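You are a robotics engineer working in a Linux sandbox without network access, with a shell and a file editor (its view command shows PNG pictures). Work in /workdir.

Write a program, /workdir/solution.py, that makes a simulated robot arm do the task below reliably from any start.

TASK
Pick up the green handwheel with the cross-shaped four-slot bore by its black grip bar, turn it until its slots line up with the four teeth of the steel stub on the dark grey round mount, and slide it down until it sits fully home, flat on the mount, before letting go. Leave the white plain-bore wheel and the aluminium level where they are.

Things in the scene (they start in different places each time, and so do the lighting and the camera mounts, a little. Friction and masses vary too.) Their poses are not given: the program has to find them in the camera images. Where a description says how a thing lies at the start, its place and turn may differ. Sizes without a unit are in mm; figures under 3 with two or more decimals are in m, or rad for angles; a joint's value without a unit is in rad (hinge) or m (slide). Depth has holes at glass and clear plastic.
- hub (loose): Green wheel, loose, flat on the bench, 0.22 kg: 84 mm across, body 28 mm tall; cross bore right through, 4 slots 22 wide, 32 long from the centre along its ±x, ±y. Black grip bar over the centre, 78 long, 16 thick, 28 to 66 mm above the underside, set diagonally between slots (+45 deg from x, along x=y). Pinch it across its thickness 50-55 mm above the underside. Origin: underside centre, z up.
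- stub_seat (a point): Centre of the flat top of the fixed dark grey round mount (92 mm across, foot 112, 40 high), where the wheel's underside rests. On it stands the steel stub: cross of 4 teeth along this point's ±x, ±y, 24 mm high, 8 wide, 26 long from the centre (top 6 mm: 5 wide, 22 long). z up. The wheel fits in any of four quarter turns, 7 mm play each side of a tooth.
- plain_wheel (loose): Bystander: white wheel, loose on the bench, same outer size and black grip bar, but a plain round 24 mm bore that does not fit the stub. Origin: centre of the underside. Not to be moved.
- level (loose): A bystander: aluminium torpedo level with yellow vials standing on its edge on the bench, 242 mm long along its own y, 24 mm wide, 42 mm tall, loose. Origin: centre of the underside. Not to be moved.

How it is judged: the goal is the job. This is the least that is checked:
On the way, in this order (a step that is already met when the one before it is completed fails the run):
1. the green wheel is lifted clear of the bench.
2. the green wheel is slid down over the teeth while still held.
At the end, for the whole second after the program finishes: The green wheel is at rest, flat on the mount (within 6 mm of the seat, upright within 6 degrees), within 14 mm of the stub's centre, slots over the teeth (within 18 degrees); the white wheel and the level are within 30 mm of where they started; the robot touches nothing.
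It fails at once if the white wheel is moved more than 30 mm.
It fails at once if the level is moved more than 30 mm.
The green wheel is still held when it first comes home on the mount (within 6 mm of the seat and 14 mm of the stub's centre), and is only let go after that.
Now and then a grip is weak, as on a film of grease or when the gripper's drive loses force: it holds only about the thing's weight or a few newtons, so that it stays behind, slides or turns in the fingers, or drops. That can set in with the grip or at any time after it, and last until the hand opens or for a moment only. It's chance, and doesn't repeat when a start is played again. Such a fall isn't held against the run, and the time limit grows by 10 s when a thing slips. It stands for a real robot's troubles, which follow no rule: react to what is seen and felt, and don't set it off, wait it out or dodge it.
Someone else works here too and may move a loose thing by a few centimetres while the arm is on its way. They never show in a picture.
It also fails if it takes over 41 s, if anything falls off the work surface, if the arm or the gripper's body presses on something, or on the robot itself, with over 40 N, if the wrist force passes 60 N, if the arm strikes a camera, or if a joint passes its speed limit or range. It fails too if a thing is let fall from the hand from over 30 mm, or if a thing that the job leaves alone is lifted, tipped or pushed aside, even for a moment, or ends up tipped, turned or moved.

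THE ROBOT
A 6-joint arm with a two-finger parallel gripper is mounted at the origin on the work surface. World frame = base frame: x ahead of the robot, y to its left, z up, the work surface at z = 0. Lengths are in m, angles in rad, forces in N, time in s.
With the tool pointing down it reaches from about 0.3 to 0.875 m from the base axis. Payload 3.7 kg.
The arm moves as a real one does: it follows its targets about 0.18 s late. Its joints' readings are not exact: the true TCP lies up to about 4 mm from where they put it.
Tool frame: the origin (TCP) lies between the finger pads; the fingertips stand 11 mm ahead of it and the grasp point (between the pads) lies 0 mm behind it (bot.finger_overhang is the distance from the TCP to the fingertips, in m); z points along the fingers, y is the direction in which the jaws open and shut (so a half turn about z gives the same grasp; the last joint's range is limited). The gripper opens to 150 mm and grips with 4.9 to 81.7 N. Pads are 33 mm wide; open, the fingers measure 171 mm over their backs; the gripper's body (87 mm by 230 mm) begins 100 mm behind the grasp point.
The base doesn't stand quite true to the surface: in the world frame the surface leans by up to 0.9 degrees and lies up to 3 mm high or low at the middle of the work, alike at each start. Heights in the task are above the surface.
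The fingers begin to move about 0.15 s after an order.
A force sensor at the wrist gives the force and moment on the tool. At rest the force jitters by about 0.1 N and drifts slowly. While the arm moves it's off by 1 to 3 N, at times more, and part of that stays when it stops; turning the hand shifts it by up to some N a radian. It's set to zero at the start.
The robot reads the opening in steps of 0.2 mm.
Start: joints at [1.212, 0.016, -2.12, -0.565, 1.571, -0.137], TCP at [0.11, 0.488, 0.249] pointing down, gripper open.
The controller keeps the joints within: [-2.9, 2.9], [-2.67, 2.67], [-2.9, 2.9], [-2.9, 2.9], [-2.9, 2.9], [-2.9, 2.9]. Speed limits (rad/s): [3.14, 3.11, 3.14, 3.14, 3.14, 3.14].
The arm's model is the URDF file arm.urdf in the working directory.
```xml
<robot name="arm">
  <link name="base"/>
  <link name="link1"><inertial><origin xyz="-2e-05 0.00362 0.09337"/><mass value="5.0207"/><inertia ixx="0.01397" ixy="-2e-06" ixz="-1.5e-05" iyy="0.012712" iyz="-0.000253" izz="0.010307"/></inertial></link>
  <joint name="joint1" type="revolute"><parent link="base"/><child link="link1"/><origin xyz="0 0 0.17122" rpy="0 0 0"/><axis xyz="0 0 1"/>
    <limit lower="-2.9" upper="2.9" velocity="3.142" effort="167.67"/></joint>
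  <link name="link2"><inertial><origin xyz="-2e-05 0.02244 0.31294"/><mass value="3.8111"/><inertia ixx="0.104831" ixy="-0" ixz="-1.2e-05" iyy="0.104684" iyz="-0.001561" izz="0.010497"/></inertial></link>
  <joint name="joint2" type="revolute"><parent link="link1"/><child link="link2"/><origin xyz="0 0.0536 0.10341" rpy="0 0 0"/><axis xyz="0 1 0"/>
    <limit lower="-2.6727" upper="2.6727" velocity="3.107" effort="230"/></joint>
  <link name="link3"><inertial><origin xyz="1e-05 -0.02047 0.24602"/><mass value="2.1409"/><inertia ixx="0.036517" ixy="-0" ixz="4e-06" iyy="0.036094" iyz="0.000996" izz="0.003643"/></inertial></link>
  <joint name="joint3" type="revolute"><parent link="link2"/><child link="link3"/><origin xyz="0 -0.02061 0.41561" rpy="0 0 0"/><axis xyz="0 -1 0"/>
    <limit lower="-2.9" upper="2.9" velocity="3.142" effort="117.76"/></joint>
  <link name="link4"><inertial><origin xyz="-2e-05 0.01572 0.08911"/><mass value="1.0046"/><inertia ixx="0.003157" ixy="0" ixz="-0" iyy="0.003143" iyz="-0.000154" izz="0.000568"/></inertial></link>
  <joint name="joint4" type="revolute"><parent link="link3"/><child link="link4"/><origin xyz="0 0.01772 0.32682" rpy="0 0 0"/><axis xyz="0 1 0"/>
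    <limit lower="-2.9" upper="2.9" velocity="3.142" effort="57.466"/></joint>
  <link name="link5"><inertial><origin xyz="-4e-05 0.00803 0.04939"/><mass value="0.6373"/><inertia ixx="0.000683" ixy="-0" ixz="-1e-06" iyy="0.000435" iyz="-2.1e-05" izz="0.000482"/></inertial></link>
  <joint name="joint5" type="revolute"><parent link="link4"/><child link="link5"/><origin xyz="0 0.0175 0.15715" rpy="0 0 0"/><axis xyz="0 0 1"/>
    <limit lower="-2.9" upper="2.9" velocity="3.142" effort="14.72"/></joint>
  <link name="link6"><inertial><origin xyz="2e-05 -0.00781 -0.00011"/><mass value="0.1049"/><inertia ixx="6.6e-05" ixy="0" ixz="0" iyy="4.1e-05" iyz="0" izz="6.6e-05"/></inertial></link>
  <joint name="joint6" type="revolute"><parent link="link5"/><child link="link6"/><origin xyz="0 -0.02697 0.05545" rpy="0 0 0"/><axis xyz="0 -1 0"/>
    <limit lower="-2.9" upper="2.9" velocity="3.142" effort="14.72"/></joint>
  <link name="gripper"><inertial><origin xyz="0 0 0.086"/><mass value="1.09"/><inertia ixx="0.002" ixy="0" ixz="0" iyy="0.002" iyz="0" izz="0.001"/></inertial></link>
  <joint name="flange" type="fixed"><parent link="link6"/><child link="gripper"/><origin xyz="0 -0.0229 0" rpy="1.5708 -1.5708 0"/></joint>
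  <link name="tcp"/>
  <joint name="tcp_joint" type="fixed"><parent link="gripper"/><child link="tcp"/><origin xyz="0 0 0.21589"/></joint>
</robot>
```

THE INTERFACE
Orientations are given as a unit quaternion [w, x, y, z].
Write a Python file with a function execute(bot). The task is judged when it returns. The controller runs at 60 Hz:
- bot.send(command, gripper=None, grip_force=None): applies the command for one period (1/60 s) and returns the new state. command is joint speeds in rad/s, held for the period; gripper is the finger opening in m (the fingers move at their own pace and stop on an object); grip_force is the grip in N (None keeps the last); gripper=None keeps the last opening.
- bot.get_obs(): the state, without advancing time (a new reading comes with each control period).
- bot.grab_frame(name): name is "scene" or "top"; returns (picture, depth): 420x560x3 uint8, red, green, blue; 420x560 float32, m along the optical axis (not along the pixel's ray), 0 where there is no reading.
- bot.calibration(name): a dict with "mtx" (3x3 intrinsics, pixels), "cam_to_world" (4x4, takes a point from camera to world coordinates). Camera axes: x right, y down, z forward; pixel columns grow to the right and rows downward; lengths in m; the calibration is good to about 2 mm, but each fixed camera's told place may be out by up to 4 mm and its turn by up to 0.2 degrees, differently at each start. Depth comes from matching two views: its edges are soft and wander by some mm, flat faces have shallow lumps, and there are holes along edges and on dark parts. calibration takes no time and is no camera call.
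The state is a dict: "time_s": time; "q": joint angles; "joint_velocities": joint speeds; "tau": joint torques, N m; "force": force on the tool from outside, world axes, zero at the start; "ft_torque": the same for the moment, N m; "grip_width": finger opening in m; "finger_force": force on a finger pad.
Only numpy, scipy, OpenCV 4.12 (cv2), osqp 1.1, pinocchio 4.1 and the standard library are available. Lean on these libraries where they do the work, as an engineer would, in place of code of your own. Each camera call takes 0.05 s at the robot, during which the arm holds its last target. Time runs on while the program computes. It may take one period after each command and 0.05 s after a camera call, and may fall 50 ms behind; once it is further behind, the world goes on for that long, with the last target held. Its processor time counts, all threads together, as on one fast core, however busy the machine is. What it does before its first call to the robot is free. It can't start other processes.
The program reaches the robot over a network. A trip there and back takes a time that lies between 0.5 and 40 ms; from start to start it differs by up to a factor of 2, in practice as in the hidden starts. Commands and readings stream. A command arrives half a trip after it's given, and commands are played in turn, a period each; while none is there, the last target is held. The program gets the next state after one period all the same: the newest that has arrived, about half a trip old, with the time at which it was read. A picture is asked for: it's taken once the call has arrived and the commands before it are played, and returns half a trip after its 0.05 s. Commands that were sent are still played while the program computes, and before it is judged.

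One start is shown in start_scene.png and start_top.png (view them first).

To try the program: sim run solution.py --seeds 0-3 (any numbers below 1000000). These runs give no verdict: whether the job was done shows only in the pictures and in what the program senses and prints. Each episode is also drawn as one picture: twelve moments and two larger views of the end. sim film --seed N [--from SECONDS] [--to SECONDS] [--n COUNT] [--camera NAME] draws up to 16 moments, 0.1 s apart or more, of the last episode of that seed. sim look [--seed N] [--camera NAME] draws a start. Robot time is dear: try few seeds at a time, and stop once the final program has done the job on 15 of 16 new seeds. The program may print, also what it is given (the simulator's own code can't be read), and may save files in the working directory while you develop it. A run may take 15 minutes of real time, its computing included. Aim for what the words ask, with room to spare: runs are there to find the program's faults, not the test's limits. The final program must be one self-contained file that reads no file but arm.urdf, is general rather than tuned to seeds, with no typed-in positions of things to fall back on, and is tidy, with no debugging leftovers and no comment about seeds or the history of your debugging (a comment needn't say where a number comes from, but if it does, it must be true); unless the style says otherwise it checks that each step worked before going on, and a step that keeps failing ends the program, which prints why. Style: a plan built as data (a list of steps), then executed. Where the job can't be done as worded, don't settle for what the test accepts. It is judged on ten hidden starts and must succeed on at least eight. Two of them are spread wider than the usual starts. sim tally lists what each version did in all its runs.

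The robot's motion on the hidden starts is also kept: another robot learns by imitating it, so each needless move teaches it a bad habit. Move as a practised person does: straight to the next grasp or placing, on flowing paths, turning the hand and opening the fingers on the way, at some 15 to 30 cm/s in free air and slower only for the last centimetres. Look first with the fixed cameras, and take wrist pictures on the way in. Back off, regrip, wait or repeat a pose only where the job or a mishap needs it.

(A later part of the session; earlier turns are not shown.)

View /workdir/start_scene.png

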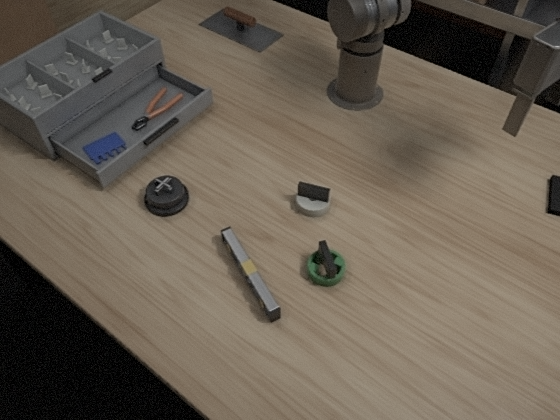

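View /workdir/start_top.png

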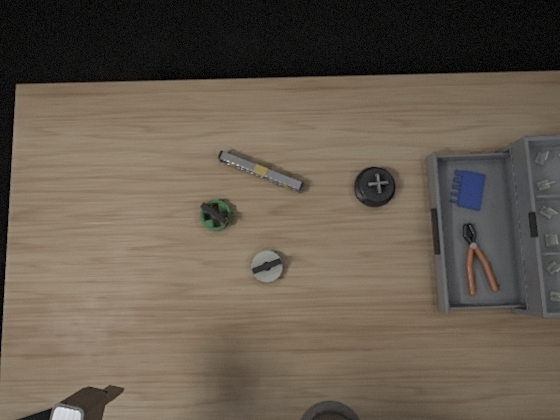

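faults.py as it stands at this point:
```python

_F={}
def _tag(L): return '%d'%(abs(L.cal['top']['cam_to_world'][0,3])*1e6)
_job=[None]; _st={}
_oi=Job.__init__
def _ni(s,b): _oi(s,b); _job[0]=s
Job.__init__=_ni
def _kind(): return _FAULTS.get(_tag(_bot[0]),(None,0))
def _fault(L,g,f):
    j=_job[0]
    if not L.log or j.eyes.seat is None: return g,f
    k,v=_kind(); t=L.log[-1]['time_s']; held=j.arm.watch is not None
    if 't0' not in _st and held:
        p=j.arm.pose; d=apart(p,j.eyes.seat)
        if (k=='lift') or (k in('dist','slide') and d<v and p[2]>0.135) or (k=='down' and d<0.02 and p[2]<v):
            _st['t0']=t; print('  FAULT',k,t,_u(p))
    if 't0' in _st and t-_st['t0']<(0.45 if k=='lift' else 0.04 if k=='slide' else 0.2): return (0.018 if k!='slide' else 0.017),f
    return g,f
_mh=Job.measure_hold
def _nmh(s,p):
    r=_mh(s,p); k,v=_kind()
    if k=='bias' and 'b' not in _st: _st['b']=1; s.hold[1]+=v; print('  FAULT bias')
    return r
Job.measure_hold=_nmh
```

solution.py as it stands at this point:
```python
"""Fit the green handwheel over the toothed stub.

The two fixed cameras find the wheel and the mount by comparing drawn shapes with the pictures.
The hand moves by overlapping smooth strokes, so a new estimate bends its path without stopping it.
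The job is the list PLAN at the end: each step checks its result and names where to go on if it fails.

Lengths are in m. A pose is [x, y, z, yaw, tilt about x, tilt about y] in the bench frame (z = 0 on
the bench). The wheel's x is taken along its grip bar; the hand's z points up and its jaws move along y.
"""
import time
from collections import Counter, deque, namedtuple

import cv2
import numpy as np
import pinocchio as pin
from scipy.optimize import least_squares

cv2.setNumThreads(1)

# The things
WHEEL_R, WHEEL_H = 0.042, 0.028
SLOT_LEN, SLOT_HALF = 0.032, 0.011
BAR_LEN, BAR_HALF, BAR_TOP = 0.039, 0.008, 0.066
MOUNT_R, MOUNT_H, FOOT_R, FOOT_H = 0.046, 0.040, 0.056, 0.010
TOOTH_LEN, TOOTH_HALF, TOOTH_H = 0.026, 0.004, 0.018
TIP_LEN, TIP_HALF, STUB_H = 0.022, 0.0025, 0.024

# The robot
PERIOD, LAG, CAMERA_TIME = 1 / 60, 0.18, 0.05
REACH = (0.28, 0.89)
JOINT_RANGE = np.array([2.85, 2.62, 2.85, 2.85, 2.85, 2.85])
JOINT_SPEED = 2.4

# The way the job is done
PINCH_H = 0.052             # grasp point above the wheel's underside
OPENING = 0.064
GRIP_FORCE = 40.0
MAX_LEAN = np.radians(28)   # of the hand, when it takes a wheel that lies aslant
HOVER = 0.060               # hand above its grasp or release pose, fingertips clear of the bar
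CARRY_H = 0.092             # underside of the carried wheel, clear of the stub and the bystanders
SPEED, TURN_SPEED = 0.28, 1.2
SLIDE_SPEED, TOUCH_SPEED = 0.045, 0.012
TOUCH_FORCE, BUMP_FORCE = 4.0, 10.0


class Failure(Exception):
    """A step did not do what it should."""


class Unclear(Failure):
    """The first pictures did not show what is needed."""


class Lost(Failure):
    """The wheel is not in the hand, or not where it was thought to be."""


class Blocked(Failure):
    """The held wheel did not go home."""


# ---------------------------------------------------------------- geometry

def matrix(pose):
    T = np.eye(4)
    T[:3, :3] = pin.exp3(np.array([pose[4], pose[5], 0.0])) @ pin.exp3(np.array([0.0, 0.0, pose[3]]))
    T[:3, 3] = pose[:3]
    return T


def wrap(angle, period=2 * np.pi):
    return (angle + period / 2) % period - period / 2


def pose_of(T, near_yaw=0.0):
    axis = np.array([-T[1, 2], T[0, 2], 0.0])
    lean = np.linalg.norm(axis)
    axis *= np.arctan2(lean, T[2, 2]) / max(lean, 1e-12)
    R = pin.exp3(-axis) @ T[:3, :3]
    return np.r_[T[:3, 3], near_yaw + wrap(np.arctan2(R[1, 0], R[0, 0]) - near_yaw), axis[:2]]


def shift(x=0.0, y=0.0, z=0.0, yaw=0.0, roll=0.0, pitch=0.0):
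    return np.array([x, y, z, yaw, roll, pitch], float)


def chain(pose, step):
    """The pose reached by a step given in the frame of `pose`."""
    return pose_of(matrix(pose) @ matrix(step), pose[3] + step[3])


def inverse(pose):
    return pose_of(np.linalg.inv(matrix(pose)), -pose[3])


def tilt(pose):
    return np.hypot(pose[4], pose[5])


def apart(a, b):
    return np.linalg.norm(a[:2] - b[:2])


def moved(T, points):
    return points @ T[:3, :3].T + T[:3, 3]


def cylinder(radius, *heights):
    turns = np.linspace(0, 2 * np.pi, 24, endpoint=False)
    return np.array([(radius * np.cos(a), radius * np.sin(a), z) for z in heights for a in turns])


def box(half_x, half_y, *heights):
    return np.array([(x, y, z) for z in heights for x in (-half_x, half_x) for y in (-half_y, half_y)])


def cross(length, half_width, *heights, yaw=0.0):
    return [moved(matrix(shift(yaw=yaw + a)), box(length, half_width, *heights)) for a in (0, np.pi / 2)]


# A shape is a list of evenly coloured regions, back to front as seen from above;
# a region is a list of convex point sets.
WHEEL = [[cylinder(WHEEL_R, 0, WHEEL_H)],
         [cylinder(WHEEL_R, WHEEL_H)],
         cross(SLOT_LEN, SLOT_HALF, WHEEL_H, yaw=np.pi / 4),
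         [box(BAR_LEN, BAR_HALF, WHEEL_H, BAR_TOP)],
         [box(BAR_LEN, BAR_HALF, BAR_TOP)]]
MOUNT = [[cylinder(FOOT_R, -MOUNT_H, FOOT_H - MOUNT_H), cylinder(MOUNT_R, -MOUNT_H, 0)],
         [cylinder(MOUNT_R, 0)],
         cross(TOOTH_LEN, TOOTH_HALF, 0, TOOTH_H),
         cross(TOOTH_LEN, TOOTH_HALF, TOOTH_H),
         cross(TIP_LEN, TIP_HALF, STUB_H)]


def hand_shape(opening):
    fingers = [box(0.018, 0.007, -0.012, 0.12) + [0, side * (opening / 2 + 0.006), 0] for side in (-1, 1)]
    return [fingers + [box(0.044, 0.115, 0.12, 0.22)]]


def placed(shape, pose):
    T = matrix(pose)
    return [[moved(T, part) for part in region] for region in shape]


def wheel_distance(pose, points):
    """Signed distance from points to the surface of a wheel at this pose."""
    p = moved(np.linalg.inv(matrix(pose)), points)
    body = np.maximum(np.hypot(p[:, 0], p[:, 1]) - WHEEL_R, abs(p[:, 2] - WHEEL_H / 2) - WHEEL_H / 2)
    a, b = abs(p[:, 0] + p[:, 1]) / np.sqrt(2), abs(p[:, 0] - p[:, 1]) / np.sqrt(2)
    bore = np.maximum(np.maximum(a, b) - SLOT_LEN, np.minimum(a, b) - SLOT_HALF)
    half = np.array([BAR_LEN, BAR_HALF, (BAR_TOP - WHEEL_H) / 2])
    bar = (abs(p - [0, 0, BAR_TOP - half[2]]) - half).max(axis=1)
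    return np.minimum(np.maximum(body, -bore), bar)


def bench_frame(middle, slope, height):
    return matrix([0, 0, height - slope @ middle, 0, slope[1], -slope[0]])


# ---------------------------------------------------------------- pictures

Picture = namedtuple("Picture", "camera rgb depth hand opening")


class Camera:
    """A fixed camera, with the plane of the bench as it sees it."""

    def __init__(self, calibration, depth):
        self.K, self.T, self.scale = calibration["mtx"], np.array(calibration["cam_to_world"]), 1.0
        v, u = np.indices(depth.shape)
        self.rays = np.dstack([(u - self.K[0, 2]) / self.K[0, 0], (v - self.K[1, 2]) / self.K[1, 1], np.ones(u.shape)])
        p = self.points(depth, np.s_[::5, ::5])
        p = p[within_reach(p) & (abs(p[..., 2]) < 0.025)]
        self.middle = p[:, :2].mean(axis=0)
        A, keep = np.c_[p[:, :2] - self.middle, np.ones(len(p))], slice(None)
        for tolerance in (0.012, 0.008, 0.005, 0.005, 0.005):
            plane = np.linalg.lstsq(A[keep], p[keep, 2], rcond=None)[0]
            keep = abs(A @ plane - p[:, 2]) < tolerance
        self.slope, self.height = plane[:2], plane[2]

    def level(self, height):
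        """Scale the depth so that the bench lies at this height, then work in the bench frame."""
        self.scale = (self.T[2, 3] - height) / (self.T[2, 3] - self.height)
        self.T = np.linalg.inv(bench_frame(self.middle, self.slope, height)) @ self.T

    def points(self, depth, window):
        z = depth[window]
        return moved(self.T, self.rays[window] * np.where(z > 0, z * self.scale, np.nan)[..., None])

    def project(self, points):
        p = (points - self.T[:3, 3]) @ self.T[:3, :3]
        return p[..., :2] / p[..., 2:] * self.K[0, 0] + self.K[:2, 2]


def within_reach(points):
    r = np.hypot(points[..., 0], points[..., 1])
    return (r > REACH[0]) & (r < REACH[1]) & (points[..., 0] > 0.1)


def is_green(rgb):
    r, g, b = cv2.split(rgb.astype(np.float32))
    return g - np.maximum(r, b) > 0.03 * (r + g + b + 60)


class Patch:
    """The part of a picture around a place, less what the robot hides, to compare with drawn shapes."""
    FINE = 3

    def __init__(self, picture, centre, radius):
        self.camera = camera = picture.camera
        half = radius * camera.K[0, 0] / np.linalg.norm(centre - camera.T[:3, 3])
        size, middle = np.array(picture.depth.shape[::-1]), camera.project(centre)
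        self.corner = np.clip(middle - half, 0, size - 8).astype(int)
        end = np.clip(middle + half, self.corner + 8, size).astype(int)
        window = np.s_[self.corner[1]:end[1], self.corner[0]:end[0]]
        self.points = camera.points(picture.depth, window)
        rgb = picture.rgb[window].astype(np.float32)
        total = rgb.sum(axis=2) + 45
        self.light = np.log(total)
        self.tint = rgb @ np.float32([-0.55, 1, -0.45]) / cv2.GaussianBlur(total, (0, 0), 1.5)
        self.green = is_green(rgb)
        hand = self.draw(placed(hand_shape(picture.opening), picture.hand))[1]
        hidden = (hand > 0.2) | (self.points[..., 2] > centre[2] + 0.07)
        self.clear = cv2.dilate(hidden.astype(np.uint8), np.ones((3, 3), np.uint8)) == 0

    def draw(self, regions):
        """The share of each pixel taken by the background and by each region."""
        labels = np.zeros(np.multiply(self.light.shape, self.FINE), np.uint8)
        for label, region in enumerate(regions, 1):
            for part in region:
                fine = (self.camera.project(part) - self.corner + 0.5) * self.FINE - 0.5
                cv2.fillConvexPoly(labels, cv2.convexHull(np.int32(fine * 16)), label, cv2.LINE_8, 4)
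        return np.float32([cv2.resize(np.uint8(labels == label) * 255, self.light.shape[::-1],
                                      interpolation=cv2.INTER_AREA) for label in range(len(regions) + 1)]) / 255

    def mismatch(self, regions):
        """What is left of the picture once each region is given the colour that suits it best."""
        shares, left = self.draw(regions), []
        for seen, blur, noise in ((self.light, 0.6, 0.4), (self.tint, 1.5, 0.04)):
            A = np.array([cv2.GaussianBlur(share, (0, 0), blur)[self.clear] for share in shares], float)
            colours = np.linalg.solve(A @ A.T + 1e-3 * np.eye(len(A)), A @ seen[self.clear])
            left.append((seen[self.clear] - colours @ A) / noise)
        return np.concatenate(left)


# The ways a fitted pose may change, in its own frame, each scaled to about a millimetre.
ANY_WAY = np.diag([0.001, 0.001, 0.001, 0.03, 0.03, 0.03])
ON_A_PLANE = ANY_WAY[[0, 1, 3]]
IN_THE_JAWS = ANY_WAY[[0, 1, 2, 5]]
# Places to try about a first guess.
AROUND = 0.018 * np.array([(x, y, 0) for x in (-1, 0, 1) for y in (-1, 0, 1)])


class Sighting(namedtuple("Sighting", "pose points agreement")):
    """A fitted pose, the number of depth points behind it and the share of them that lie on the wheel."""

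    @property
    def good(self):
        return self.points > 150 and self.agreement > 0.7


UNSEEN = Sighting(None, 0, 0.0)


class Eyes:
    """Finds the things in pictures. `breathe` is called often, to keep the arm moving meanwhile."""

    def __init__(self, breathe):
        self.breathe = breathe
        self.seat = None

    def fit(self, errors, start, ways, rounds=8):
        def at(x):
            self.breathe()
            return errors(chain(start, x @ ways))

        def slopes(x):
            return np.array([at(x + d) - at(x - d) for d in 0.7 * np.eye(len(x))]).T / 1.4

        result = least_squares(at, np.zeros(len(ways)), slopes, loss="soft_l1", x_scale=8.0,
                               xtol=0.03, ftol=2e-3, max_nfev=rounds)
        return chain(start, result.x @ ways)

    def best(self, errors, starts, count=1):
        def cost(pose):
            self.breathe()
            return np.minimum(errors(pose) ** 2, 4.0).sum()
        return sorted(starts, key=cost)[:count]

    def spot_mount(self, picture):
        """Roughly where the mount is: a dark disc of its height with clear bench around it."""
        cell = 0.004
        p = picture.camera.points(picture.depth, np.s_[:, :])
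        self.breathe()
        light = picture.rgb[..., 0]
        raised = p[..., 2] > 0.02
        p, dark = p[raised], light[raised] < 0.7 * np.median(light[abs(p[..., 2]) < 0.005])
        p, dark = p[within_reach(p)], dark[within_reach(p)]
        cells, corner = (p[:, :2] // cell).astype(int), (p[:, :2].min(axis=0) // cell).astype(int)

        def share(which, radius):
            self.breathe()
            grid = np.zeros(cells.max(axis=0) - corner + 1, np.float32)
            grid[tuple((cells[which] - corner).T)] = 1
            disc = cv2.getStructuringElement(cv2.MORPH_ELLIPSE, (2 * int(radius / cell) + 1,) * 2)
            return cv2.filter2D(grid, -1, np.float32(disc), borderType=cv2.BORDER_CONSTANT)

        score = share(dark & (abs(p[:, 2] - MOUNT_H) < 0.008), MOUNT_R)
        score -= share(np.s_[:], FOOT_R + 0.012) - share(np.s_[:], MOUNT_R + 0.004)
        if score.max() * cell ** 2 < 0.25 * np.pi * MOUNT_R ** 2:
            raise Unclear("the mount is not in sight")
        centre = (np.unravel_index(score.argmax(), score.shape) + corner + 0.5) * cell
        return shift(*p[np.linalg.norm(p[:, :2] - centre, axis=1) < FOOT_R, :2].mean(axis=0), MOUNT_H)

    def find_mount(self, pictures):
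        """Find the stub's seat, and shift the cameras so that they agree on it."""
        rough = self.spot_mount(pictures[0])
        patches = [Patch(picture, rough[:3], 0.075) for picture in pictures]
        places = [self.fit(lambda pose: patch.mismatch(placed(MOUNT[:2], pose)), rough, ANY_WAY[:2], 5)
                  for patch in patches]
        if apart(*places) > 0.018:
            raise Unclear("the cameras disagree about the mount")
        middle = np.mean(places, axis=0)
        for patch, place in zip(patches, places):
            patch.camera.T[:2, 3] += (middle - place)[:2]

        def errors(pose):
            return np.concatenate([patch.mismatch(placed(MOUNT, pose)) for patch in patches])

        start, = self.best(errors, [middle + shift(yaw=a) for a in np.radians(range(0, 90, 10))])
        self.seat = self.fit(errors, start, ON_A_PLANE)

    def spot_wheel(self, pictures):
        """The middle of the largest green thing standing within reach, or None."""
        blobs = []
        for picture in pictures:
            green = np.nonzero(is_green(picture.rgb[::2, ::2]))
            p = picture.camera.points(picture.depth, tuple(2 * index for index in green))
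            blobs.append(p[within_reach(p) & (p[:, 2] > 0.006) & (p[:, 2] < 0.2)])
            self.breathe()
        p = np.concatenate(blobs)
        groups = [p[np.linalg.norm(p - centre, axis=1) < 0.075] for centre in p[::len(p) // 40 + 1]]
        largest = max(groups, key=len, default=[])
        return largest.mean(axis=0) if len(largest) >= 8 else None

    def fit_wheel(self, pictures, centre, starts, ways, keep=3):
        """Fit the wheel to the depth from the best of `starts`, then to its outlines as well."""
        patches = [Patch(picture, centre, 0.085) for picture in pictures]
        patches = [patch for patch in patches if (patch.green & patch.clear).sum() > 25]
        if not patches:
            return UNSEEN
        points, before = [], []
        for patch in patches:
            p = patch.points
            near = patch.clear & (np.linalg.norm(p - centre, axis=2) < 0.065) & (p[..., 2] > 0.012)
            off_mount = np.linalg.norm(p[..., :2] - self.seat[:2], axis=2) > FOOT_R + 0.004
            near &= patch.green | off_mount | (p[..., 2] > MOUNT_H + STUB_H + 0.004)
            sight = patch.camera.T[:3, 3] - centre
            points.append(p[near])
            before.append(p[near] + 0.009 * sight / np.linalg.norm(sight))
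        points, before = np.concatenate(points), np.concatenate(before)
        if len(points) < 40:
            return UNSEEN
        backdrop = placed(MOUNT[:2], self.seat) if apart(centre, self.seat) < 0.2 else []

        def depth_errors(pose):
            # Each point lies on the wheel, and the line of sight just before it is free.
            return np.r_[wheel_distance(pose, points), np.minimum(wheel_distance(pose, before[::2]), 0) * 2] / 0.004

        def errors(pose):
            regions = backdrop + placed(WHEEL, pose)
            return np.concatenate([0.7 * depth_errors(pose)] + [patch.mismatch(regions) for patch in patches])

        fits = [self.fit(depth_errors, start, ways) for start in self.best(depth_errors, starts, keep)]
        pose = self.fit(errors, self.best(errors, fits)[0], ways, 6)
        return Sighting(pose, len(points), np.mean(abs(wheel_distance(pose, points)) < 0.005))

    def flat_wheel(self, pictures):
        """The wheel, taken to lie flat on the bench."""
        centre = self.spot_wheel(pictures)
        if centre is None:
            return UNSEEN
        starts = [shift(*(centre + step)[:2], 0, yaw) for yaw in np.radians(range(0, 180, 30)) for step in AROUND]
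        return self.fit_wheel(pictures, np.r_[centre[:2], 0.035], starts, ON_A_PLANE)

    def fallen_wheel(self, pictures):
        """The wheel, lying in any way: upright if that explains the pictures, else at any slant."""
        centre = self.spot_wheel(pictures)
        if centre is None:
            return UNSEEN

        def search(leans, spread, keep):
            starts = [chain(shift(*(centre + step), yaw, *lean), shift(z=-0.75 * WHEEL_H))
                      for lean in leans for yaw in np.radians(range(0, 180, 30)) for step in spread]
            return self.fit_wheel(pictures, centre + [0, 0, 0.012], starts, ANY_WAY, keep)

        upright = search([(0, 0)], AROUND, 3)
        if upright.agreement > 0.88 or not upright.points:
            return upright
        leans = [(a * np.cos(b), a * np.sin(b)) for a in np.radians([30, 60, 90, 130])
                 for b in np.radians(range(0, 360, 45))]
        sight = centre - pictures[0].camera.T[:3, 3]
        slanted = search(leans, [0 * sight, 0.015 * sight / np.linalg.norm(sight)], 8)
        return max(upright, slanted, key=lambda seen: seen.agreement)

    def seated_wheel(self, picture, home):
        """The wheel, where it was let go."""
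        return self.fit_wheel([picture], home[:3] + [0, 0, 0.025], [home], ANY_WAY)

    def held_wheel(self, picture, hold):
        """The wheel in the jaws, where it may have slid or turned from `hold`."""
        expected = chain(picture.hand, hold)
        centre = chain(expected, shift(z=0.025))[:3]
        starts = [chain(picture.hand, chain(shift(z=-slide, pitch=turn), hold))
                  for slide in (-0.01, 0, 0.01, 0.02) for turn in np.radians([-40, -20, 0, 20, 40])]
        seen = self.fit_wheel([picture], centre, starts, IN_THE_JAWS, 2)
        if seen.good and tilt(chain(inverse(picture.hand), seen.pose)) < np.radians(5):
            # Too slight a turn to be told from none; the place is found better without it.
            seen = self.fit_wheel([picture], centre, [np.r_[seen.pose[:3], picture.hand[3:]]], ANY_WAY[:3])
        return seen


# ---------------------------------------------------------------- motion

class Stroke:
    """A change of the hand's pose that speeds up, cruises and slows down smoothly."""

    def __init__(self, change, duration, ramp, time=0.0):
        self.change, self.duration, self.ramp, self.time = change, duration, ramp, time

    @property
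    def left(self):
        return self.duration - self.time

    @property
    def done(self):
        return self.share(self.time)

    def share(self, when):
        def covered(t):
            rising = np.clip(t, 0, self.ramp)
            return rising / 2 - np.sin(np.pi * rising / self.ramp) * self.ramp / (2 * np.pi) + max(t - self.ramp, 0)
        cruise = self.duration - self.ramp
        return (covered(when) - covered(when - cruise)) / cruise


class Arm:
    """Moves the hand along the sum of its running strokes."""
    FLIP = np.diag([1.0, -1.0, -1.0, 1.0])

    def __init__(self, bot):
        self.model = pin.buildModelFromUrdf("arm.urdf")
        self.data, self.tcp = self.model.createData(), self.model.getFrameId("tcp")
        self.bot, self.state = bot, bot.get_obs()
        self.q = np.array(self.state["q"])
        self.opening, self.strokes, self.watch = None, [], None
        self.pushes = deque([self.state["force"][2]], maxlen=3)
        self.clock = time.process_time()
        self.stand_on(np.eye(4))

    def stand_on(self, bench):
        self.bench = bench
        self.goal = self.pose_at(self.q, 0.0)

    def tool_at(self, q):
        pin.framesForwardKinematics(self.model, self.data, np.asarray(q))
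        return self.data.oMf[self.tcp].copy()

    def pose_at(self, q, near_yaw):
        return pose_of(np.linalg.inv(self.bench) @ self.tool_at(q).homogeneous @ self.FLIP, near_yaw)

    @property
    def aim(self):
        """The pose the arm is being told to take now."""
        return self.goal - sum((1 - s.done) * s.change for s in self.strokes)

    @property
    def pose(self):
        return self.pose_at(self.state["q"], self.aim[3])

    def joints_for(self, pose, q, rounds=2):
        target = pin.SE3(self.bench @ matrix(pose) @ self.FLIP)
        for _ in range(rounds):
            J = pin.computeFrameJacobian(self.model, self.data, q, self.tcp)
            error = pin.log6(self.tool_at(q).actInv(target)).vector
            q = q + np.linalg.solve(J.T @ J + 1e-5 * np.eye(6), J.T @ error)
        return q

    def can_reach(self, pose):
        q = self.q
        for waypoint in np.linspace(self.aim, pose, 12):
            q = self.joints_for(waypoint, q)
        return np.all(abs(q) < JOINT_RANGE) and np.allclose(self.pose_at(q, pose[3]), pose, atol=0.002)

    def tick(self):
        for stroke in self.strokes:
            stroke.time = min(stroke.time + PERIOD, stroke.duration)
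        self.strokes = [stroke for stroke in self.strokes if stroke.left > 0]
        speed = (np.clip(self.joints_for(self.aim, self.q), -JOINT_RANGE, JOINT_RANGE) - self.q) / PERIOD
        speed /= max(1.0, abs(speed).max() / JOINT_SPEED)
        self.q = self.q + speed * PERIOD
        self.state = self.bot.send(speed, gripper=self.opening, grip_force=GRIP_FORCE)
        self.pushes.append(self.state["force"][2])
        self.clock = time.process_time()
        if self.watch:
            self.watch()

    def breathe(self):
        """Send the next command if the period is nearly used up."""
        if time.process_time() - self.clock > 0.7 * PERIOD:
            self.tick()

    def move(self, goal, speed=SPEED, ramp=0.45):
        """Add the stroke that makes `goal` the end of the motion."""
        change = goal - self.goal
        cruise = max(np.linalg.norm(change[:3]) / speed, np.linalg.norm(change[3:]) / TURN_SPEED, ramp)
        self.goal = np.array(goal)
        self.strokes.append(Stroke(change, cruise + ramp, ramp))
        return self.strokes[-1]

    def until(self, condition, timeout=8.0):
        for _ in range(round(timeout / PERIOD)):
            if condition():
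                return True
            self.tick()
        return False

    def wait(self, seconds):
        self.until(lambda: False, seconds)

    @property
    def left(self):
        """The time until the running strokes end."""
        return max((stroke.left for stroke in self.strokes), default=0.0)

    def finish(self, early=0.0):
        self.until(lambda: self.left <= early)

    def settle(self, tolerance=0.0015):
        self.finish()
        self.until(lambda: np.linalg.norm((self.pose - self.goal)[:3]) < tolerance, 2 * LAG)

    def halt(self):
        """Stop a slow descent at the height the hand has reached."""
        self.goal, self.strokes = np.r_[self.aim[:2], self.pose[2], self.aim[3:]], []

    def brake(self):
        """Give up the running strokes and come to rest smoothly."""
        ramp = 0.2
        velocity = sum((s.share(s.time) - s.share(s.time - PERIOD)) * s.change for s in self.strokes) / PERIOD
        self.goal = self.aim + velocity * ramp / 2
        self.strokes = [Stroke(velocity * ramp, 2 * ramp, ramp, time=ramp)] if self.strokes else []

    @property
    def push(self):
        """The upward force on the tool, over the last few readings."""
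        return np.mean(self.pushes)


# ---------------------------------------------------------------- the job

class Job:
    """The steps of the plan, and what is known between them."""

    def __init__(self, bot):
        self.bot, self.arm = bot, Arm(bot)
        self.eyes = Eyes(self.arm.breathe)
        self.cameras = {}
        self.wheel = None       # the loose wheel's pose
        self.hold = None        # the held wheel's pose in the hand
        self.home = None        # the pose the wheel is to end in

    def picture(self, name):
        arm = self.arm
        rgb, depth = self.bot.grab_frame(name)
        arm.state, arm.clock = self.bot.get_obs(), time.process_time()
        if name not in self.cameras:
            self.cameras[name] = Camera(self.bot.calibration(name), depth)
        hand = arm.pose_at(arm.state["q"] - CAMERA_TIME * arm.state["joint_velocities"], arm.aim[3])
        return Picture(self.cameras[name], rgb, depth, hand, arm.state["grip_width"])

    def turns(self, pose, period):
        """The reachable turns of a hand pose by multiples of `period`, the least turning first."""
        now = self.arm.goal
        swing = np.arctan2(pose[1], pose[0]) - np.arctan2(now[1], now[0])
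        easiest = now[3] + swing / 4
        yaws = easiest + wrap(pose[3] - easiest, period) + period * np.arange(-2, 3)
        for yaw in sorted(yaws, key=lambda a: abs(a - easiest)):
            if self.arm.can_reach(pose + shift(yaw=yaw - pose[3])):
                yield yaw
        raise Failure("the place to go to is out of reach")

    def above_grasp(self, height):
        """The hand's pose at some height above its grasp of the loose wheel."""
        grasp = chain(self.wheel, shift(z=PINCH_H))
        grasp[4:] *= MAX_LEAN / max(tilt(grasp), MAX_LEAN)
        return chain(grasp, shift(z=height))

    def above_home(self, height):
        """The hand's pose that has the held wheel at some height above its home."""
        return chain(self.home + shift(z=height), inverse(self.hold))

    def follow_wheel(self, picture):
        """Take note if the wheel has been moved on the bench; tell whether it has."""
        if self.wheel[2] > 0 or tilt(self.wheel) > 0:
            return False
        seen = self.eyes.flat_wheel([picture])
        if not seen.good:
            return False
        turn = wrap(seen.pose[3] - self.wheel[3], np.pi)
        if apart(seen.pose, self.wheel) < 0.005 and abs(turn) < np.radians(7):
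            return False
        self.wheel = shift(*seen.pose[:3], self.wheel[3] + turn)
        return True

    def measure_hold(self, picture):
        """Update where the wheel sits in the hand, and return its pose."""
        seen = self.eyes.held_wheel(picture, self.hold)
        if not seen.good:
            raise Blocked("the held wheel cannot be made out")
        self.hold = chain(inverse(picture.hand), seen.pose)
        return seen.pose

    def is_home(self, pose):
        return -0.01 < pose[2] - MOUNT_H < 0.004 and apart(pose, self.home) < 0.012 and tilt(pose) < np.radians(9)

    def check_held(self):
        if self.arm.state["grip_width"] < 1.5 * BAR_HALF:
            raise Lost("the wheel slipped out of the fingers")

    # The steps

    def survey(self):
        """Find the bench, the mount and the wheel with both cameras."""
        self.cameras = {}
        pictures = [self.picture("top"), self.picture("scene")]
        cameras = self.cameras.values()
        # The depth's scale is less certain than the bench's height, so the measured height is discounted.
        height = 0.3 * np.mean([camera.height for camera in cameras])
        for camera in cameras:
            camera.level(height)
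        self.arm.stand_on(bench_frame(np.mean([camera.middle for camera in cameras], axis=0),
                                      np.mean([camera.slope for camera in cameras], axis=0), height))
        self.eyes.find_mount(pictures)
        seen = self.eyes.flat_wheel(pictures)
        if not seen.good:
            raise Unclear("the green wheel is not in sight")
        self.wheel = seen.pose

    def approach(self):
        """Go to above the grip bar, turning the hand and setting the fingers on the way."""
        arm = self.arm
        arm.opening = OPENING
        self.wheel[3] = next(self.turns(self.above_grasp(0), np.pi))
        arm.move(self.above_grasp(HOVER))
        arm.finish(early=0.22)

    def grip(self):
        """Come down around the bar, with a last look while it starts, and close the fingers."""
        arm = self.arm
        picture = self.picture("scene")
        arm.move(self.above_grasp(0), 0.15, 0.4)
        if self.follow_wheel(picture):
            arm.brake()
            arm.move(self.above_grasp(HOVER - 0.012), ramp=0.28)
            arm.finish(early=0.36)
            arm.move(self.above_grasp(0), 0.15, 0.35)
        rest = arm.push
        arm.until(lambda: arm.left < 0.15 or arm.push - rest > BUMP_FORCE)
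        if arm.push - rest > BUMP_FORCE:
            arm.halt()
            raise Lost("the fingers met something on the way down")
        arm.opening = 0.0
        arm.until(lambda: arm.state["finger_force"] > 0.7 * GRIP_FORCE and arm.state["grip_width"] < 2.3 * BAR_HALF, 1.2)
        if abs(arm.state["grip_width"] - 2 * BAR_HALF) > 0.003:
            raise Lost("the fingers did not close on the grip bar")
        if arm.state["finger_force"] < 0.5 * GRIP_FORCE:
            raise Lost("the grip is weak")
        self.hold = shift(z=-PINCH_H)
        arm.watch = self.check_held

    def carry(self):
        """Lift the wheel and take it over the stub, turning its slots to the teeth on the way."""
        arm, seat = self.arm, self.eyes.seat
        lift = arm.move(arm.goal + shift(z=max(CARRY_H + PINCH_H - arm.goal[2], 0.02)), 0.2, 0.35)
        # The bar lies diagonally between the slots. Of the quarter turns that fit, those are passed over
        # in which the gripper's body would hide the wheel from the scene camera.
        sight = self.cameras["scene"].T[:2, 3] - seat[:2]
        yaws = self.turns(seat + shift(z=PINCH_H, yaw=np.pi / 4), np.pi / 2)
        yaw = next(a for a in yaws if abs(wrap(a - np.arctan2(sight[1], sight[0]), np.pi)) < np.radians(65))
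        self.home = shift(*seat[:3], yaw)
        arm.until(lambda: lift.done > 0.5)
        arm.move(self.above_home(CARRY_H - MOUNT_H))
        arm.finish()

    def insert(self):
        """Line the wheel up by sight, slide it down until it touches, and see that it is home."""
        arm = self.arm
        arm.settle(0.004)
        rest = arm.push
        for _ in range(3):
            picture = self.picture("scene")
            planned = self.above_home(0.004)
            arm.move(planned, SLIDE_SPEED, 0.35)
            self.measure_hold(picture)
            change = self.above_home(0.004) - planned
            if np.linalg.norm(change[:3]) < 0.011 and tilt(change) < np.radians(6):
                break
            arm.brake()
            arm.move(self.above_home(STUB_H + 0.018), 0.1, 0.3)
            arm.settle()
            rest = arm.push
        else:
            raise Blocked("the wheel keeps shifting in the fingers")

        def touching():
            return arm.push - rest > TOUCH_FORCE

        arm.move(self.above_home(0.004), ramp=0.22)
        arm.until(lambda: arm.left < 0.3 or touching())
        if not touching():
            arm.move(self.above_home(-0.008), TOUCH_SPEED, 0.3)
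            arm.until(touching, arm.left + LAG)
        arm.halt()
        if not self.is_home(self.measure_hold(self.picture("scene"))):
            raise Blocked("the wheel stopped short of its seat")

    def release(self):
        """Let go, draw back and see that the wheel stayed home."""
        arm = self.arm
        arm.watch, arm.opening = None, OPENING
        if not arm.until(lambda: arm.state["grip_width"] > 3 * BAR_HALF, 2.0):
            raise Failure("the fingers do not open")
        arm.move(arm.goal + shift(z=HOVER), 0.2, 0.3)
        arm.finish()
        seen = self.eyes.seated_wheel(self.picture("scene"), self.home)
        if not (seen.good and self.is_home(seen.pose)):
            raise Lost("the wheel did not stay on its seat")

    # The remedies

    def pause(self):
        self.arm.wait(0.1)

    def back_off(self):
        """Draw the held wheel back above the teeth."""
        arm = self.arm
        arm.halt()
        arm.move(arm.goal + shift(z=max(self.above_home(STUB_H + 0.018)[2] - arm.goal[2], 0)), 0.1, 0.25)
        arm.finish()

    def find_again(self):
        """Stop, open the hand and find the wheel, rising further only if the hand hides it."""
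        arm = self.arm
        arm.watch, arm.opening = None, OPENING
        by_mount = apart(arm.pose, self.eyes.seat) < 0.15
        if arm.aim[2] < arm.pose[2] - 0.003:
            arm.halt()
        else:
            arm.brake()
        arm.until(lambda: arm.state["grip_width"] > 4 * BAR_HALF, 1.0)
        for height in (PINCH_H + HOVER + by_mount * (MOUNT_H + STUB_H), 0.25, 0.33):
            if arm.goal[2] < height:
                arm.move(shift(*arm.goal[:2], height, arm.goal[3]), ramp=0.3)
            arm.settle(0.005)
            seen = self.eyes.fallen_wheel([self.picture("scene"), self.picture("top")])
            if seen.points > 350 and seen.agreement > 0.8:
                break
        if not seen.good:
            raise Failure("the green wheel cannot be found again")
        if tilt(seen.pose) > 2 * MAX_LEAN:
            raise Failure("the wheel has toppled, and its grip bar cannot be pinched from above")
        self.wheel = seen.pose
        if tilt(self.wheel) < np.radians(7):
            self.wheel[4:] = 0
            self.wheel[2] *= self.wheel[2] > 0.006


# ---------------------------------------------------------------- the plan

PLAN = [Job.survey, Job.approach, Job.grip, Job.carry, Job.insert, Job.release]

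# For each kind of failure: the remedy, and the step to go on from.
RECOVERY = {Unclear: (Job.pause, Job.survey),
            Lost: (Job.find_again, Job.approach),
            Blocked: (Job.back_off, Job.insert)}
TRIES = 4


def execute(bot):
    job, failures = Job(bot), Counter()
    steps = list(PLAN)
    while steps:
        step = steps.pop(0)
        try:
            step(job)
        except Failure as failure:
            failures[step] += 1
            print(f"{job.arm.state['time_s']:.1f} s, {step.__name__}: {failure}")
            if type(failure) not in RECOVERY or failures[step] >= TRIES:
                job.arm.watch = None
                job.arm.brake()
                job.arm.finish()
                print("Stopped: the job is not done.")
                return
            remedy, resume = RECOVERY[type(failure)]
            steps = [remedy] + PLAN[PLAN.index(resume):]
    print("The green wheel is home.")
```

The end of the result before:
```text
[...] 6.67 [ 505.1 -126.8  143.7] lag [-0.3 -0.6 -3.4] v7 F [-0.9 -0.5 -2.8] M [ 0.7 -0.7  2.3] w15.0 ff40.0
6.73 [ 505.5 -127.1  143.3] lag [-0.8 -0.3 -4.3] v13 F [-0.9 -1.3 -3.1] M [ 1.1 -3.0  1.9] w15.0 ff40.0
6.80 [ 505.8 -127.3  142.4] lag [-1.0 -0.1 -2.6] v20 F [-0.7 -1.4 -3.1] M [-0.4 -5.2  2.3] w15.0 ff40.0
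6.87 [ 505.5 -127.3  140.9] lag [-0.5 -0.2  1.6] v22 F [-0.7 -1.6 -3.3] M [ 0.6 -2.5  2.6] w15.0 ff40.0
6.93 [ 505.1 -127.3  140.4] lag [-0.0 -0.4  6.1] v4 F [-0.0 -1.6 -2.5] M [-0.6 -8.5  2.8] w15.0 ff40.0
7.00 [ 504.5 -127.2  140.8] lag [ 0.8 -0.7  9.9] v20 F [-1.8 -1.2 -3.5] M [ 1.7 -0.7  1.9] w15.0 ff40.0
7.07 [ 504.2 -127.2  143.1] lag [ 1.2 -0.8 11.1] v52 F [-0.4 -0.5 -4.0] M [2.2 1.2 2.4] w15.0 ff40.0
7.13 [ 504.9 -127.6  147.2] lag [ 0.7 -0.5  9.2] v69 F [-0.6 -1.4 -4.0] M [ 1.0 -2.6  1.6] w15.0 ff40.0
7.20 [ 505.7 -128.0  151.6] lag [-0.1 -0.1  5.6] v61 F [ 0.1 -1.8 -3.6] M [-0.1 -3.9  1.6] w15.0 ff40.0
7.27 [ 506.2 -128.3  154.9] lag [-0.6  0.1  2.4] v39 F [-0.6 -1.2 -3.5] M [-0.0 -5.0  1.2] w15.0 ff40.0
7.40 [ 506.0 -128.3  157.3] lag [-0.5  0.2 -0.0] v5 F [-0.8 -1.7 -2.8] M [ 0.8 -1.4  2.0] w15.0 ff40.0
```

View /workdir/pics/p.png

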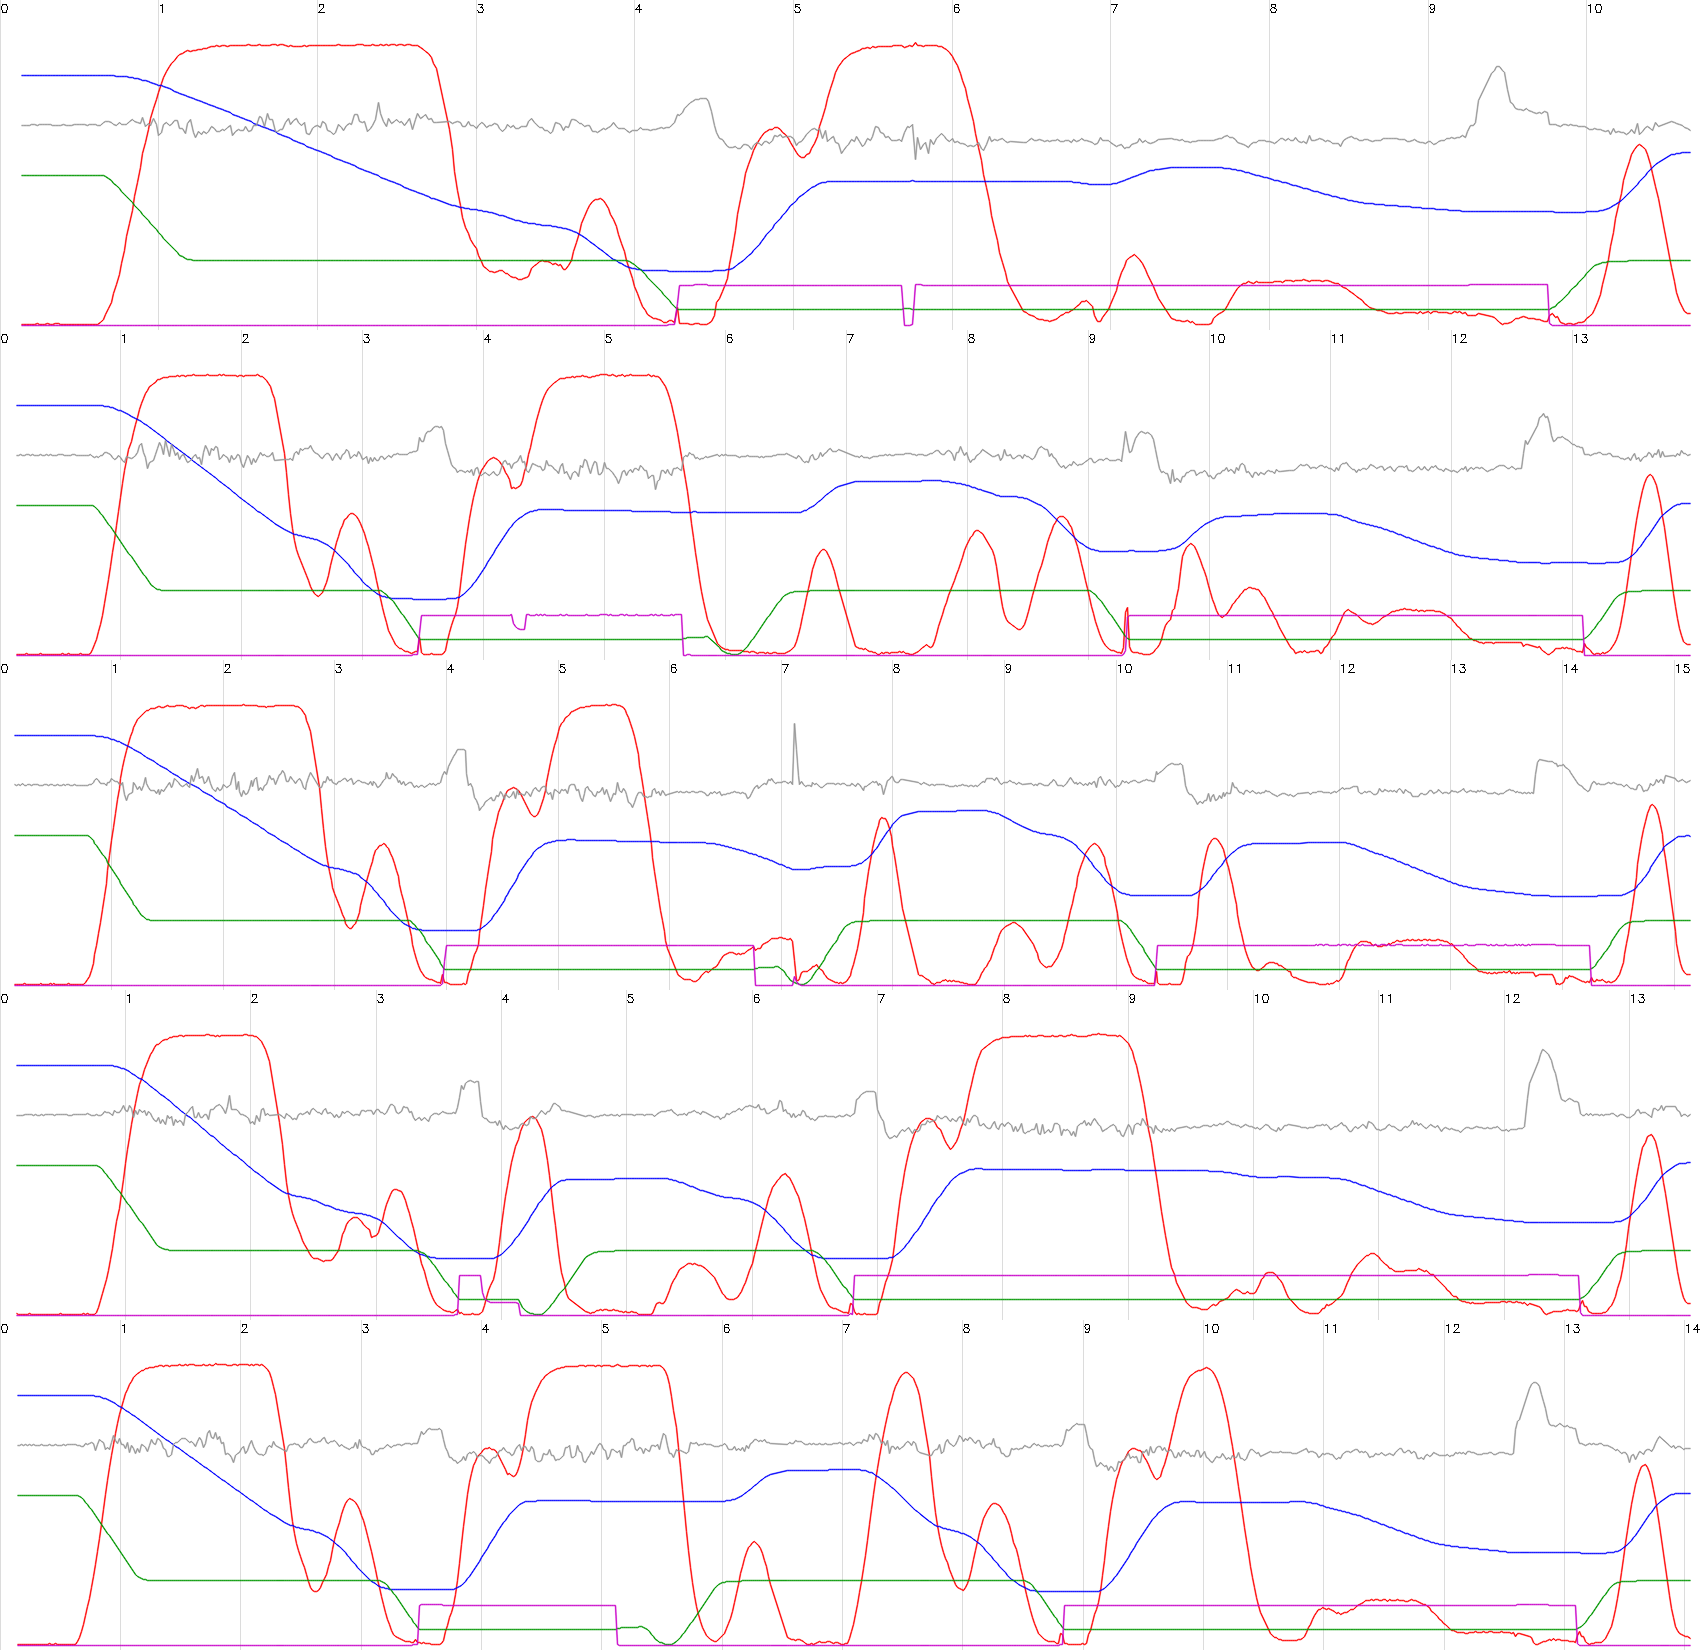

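```bash
cd /workdir; python3 - <<'E'
s=open('solution.py').read()
s=s.replace("CARRY_H = 0.092             # underside of the carried wheel, clear of the stub and the bystanders","CARRY_H = 0.096             # underside of the carried wheel: clears stub and bystanders even if it slides")
s=s.replace('''            off_mount = np.linalg.norm(p[..., :2] - self.seat[:2], axis=2) > FOOT_R + 0.004
            near &= patch.green | off_mount | (p[..., 2] > MOUNT_H + STUB_H + 0.004)
''','''            out, up = np.linalg.norm(p[..., :2] - self.seat[:2], axis=2) - 0.005, p[..., 2] - MOUNT_H - 0.005
            on_mount = (out < FOOT_R) & (up < 0) | (out < TOOTH_LEN) & (up < STUB_H)
            near &= patch.green | ~on_mount
''')
s=s.replace("if self.wheel[2] > 0 or tilt(self.wheel) > 0:","if not lies_flat(self.wheel):")
s=s.replace('''        self.wheel = seen.pose
        if tilt(self.wheel) < np.radians(7):
            self.wheel[4:] = 0
            self.wheel[2] *= self.wheel[2] > 0.006
''','''        self.wheel = shift(*seen.pose[:2], 0, seen.pose[3]) if lies_flat(seen.pose) else seen.pose
''').replace('''def apart(a, b):''','''def lies_flat(pose):
    return pose[2] < 0.005 and tilt(pose) < np.radians(7)


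def apart(a, b):''')
open('solution.py','w').write(s)
f=open('faults.py').read()
f=f[:f.index("_mh=Job")]+'''_oc=Job.carry
def carry(s):
    _oc(s); k,v=_kind()
    if k=='bias' and 'b' not in _st: _st['b']=s.home.copy(); s.home=chain(s.home,v); s.arm.move(s.above_home(CARRY_H-MOUNT_H)); s.arm.finish(); print('  FAULT bias')
PLAN[PLAN.index(_oc)]=carry
_ob=Job.back_off
def back_off(s):
    if 'b' in _st: s.home=_st['b']
    _ob(s)
RECOVERY[Blocked]=(back_off,Job.insert)
_ag=Job.above_grasp
def _nag(s,h): return chain(_ag(s,h),shift(x=0.02)) if _kind()[0]=='turn' and 't0' not in _st else _ag(s,h)
Job.above_grasp=_nag
'''
f=f.replace("if (k=='lift') or","if (k in('lift','feeble')) or (k=='turn' and d<v) or").replace("    if 't0' in _st and t-","    if k=='feeble': return g,(4.9 if 't0' in _st else f)\n    if k=='turn': return (0.0165 if 't0' in _st and t-_st['t0']<0.1 else g),(4.9 if 't0' in _st and t-_st['t0']<0.5 else f)\n    if 't0' in _st and t-")
open('faults.py','w').write(f)
E
cat solution.py wrap_tail.py faults.py > dev.py; cat >> dev.py <<'E'
_FAULTS={'418956':('bias',shift(yaw=0.6)),'428913':('dist',0.315),'445330':('turn',0.2),'441885':('feeble',0),'428942':('bias',shift(y=0.013))}
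E
sim run dev.py --seeds 6,7,10,11,12
```

```text
seed 6: ran (13.32 s)
  peaks (forces smoothed over 0.04 s; joint_speed as a share of its limit): {'wrist_N': 13.58, 'joint_speed': 0.27}
  printed:
      seat [ 0.4656 -0.1052  0.8056]
      0.28-0.49 flat_wheel 568.1 61.9 0.0 106.0 -0.0 0.0 1538 0.95 
      3.02-3.23 flat_wheel 568.0 62.0 0.0 104.8 -0.0 0.0 845 0.95 
      FAULT bias
      6.69-6.95 held_wheel -10.6 -3.4 53.2 91.2 -0.0 -0.1 504 0.88 ('hold', '-3.1 -1.3 -55.2 0.0 -0.0 0.0')
      7.87-8.12 held_wheel -13.0 -1.3 20.1 91.2 -0.1 -0.3 497 0.85 ('hold', '-3.6 0.6 -57.2 0.0 -0.0 -0.0')
    8.1 s, insert: the wheel stopped short of its seat
      8.68-8.95 held_wheel -13.2 -0.4 39.5 91.1 -0.0 -0.1 507 0.85 ('hold', '-3.3 -0.8 -57.4 0.0 0.0 0.0')
      10.77-10.97 held_wheel 0.4 0.1 -3.3 91.2 -0.1 -0.1 462 0.95 ('hold', '-2.9 -0.3 -56.7 0.0 0.0 -0.0')
      11.82-12.01 seated_wheel 1.2 2.0 -3.2 88.9 3.0 -0.1 690 0.94 
    The green wheel is home.
    TAG 428942 t 12.0083
seed 7: ran (13.46 s)
  peaks (forces smoothed over 0.04 s; joint_speed as a share of its limit): {'wrist_N': 30.43, 'joint_speed': 0.35}
  printed:
      seat [ 0.5643 -0.0068  1.4046]
      0.28-0.44 flat_wheel 524.2 427.7 0.0 34.4 -0.0 0.0 1907 0.94 
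      2.26-2.48 flat_wheel 524.4 427.9 0.0 34.4 -0.0 0.0 1224 0.95 
      FAULT bias
      6.83-7.08 held_wheel -2.4 1.7 51.6 67.9 0.0 -0.1 666 0.87 ('hold', '-0.2 2.8 -56.8 0.0 0.0 0.0')
      8.10-8.33 held_wheel 0.7 -0.4 20.2 69.9 -0.0 -0.3 665 0.84 ('hold', '-0.6 3.5 -54.8 0.0 0.0 -0.0')
    8.3 s, insert: the wheel stopped short of its seat
      8.87-9.17 held_wheel 1.4 0.2 39.9 69.8 -0.0 -0.2 665 0.86 ('hold', '0.2 2.6 -55.2 0.0 -0.0 -0.0')
      10.87-11.13 held_wheel 1.1 -0.9 -0.9 35.5 -0.0 -0.2 675 0.96 ('hold', '-0.2 1.8 -52.3 0.0 0.0 0.0')
      11.98-12.15 seated_wheel 1.5 -0.8 -1.6 35.4 0.5 -1.0 1037 0.94 
    The green wheel is home.
      weak 265 3.6333 8.1
    TAG 418956 t 12.15
seed 10: ran (12.39 s)
  peaks (forces smoothed over 0.04 s; joint_speed as a share of its limit): {'wrist_N': 5.73, 'joint_speed': 0.27}
  printed:
      seat [ 0.5725 -0.0644  0.9437]
      0.25-0.50 flat_wheel 446.4 307.1 0.0 23.2 -0.0 0.0 1605 0.94 
      2.18-2.40 flat_wheel 447.8 307.5 0.0 23.6 -0.0 0.0 991 0.93 
      FAULT dist 4.5167 473.4 230.3 147.9 20.3 0.1 -0.1
    5.0 s, carry: the wheel slipped out of the fingers
      5.35-7.03 fallen_wheel 30.8 166.5 -4.7 99.6 -32.3 87.7 1178 0.79 
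      7.80-9.10 fallen_wheel 34.7 170.7 -0.5 105.4 -30.6 72.4 1007 0.67 
      9.78-11.07 fallen_wheel 33.2 172.0 1.3 110.2 -30.9 74.9 983 0.68 
    11.1 s, find_again: the green wheel cannot be found again
    Stopped: the job is not done.
    TAG 428913 t 11.075
seed 11: ran (15.13 s)
  peaks (forces smoothed over 0.04 s; joint_speed as a share of its limit): {'wrist_N': 11.34, 'joint_speed': 0.38}
  printed:
      seat [ 0.5756 -0.1554  0.1833]
      0.25-0.50 flat_wheel 476.9 110.7 0.0 13.8 -0.0 0.0 1390 0.93 
      2.72-2.92 flat_wheel 476.8 110.6 0.0 13.6 -0.0 0.0 828 0.94 
      FAULT turn 5.0667 521.1 33.2 148.8 26.7 0.0 -0.2
    5.4 s, carry: the wheel slipped out of the fingers
      6.42-6.97 fallen_wheel -38.6 120.2 -41.6 34.7 -0.9 -1.2 1410 0.94 
      7.65-7.92 flat_wheel 537.1 -34.8 0.0 35.4 -0.0 0.0 767 0.93 
      10.32-10.55 held_wheel -1.7 2.3 52.8 55.1 0.0 -0.1 629 0.90 ('hold', '-1.1 0.6 -55.8 0.0 -0.0 -0.0')
      12.53-12.77 held_wheel 0.9 0.3 -1.7 55.5 -0.1 -0.1 650 0.96 ('hold', '-0.6 1.0 -55.1 0.0 0.0 0.0')
      13.62-13.82 seated_wheel 1.6 0.7 -2.2 55.6 1.1 -0.8 895 0.93 
    The green wheel is home.
      weak 13 3.9167 8.85
    TAG 445330 t 13.8167
seed 12: ran (11.17 s)
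  peaks (forces smoothed over 0.04 s; joint_speed as a share of its limit): {'wrist_N': 10.0, 'joint_speed': 0.44}
  printed:
      seat [ 0.5754 -0.0654  1.1525]
      0.35-0.63 flat_wheel 481.0 423.7 0.0 -26.9 -0.0 0.0 1757 0.88 
      2.30-2.55 flat_wheel 481.5 421.7 0.0 154.5 -0.0 0.0 1036 0.92 
      FAULT feeble 3.5167 481.4 424.1 53.4 153.2 0.1 -0.1
      6.27-6.55 held_wheel 0.7 3.4 52.3 111.2 0.0 -0.1 559 0.90 ('hold', '0.2 -1.5 -56.1 0.0 0.0 -0.0')
      8.53-8.80 held_wheel 1.7 -0.4 -1.1 111.0 -0.0 -0.2 527 0.96 ('hold', '-0.1 -2.0 -54.3 0.0 0.0 0.0')
      9.65-9.85 seated_wheel 0.2 -0.9 -2.4 105.9 1.3 1.2 688 0.94 
    The green wheel is home.
      weak 309 3.5 8.8
    TAG 441885 t 9.85
seed 6 drawn, picture: /workdir/pics/film_35_6.png
seed 7 drawn, picture: /workdir/pics/film_35_7.png
seed 10 drawn, picture: /workdir/pics/film_35_10.png
seed 11 drawn, picture: /workdir/pics/film_35_11.png
seed 12 drawn, picture: /workdir/pics/film_35_12.png
5 run
```

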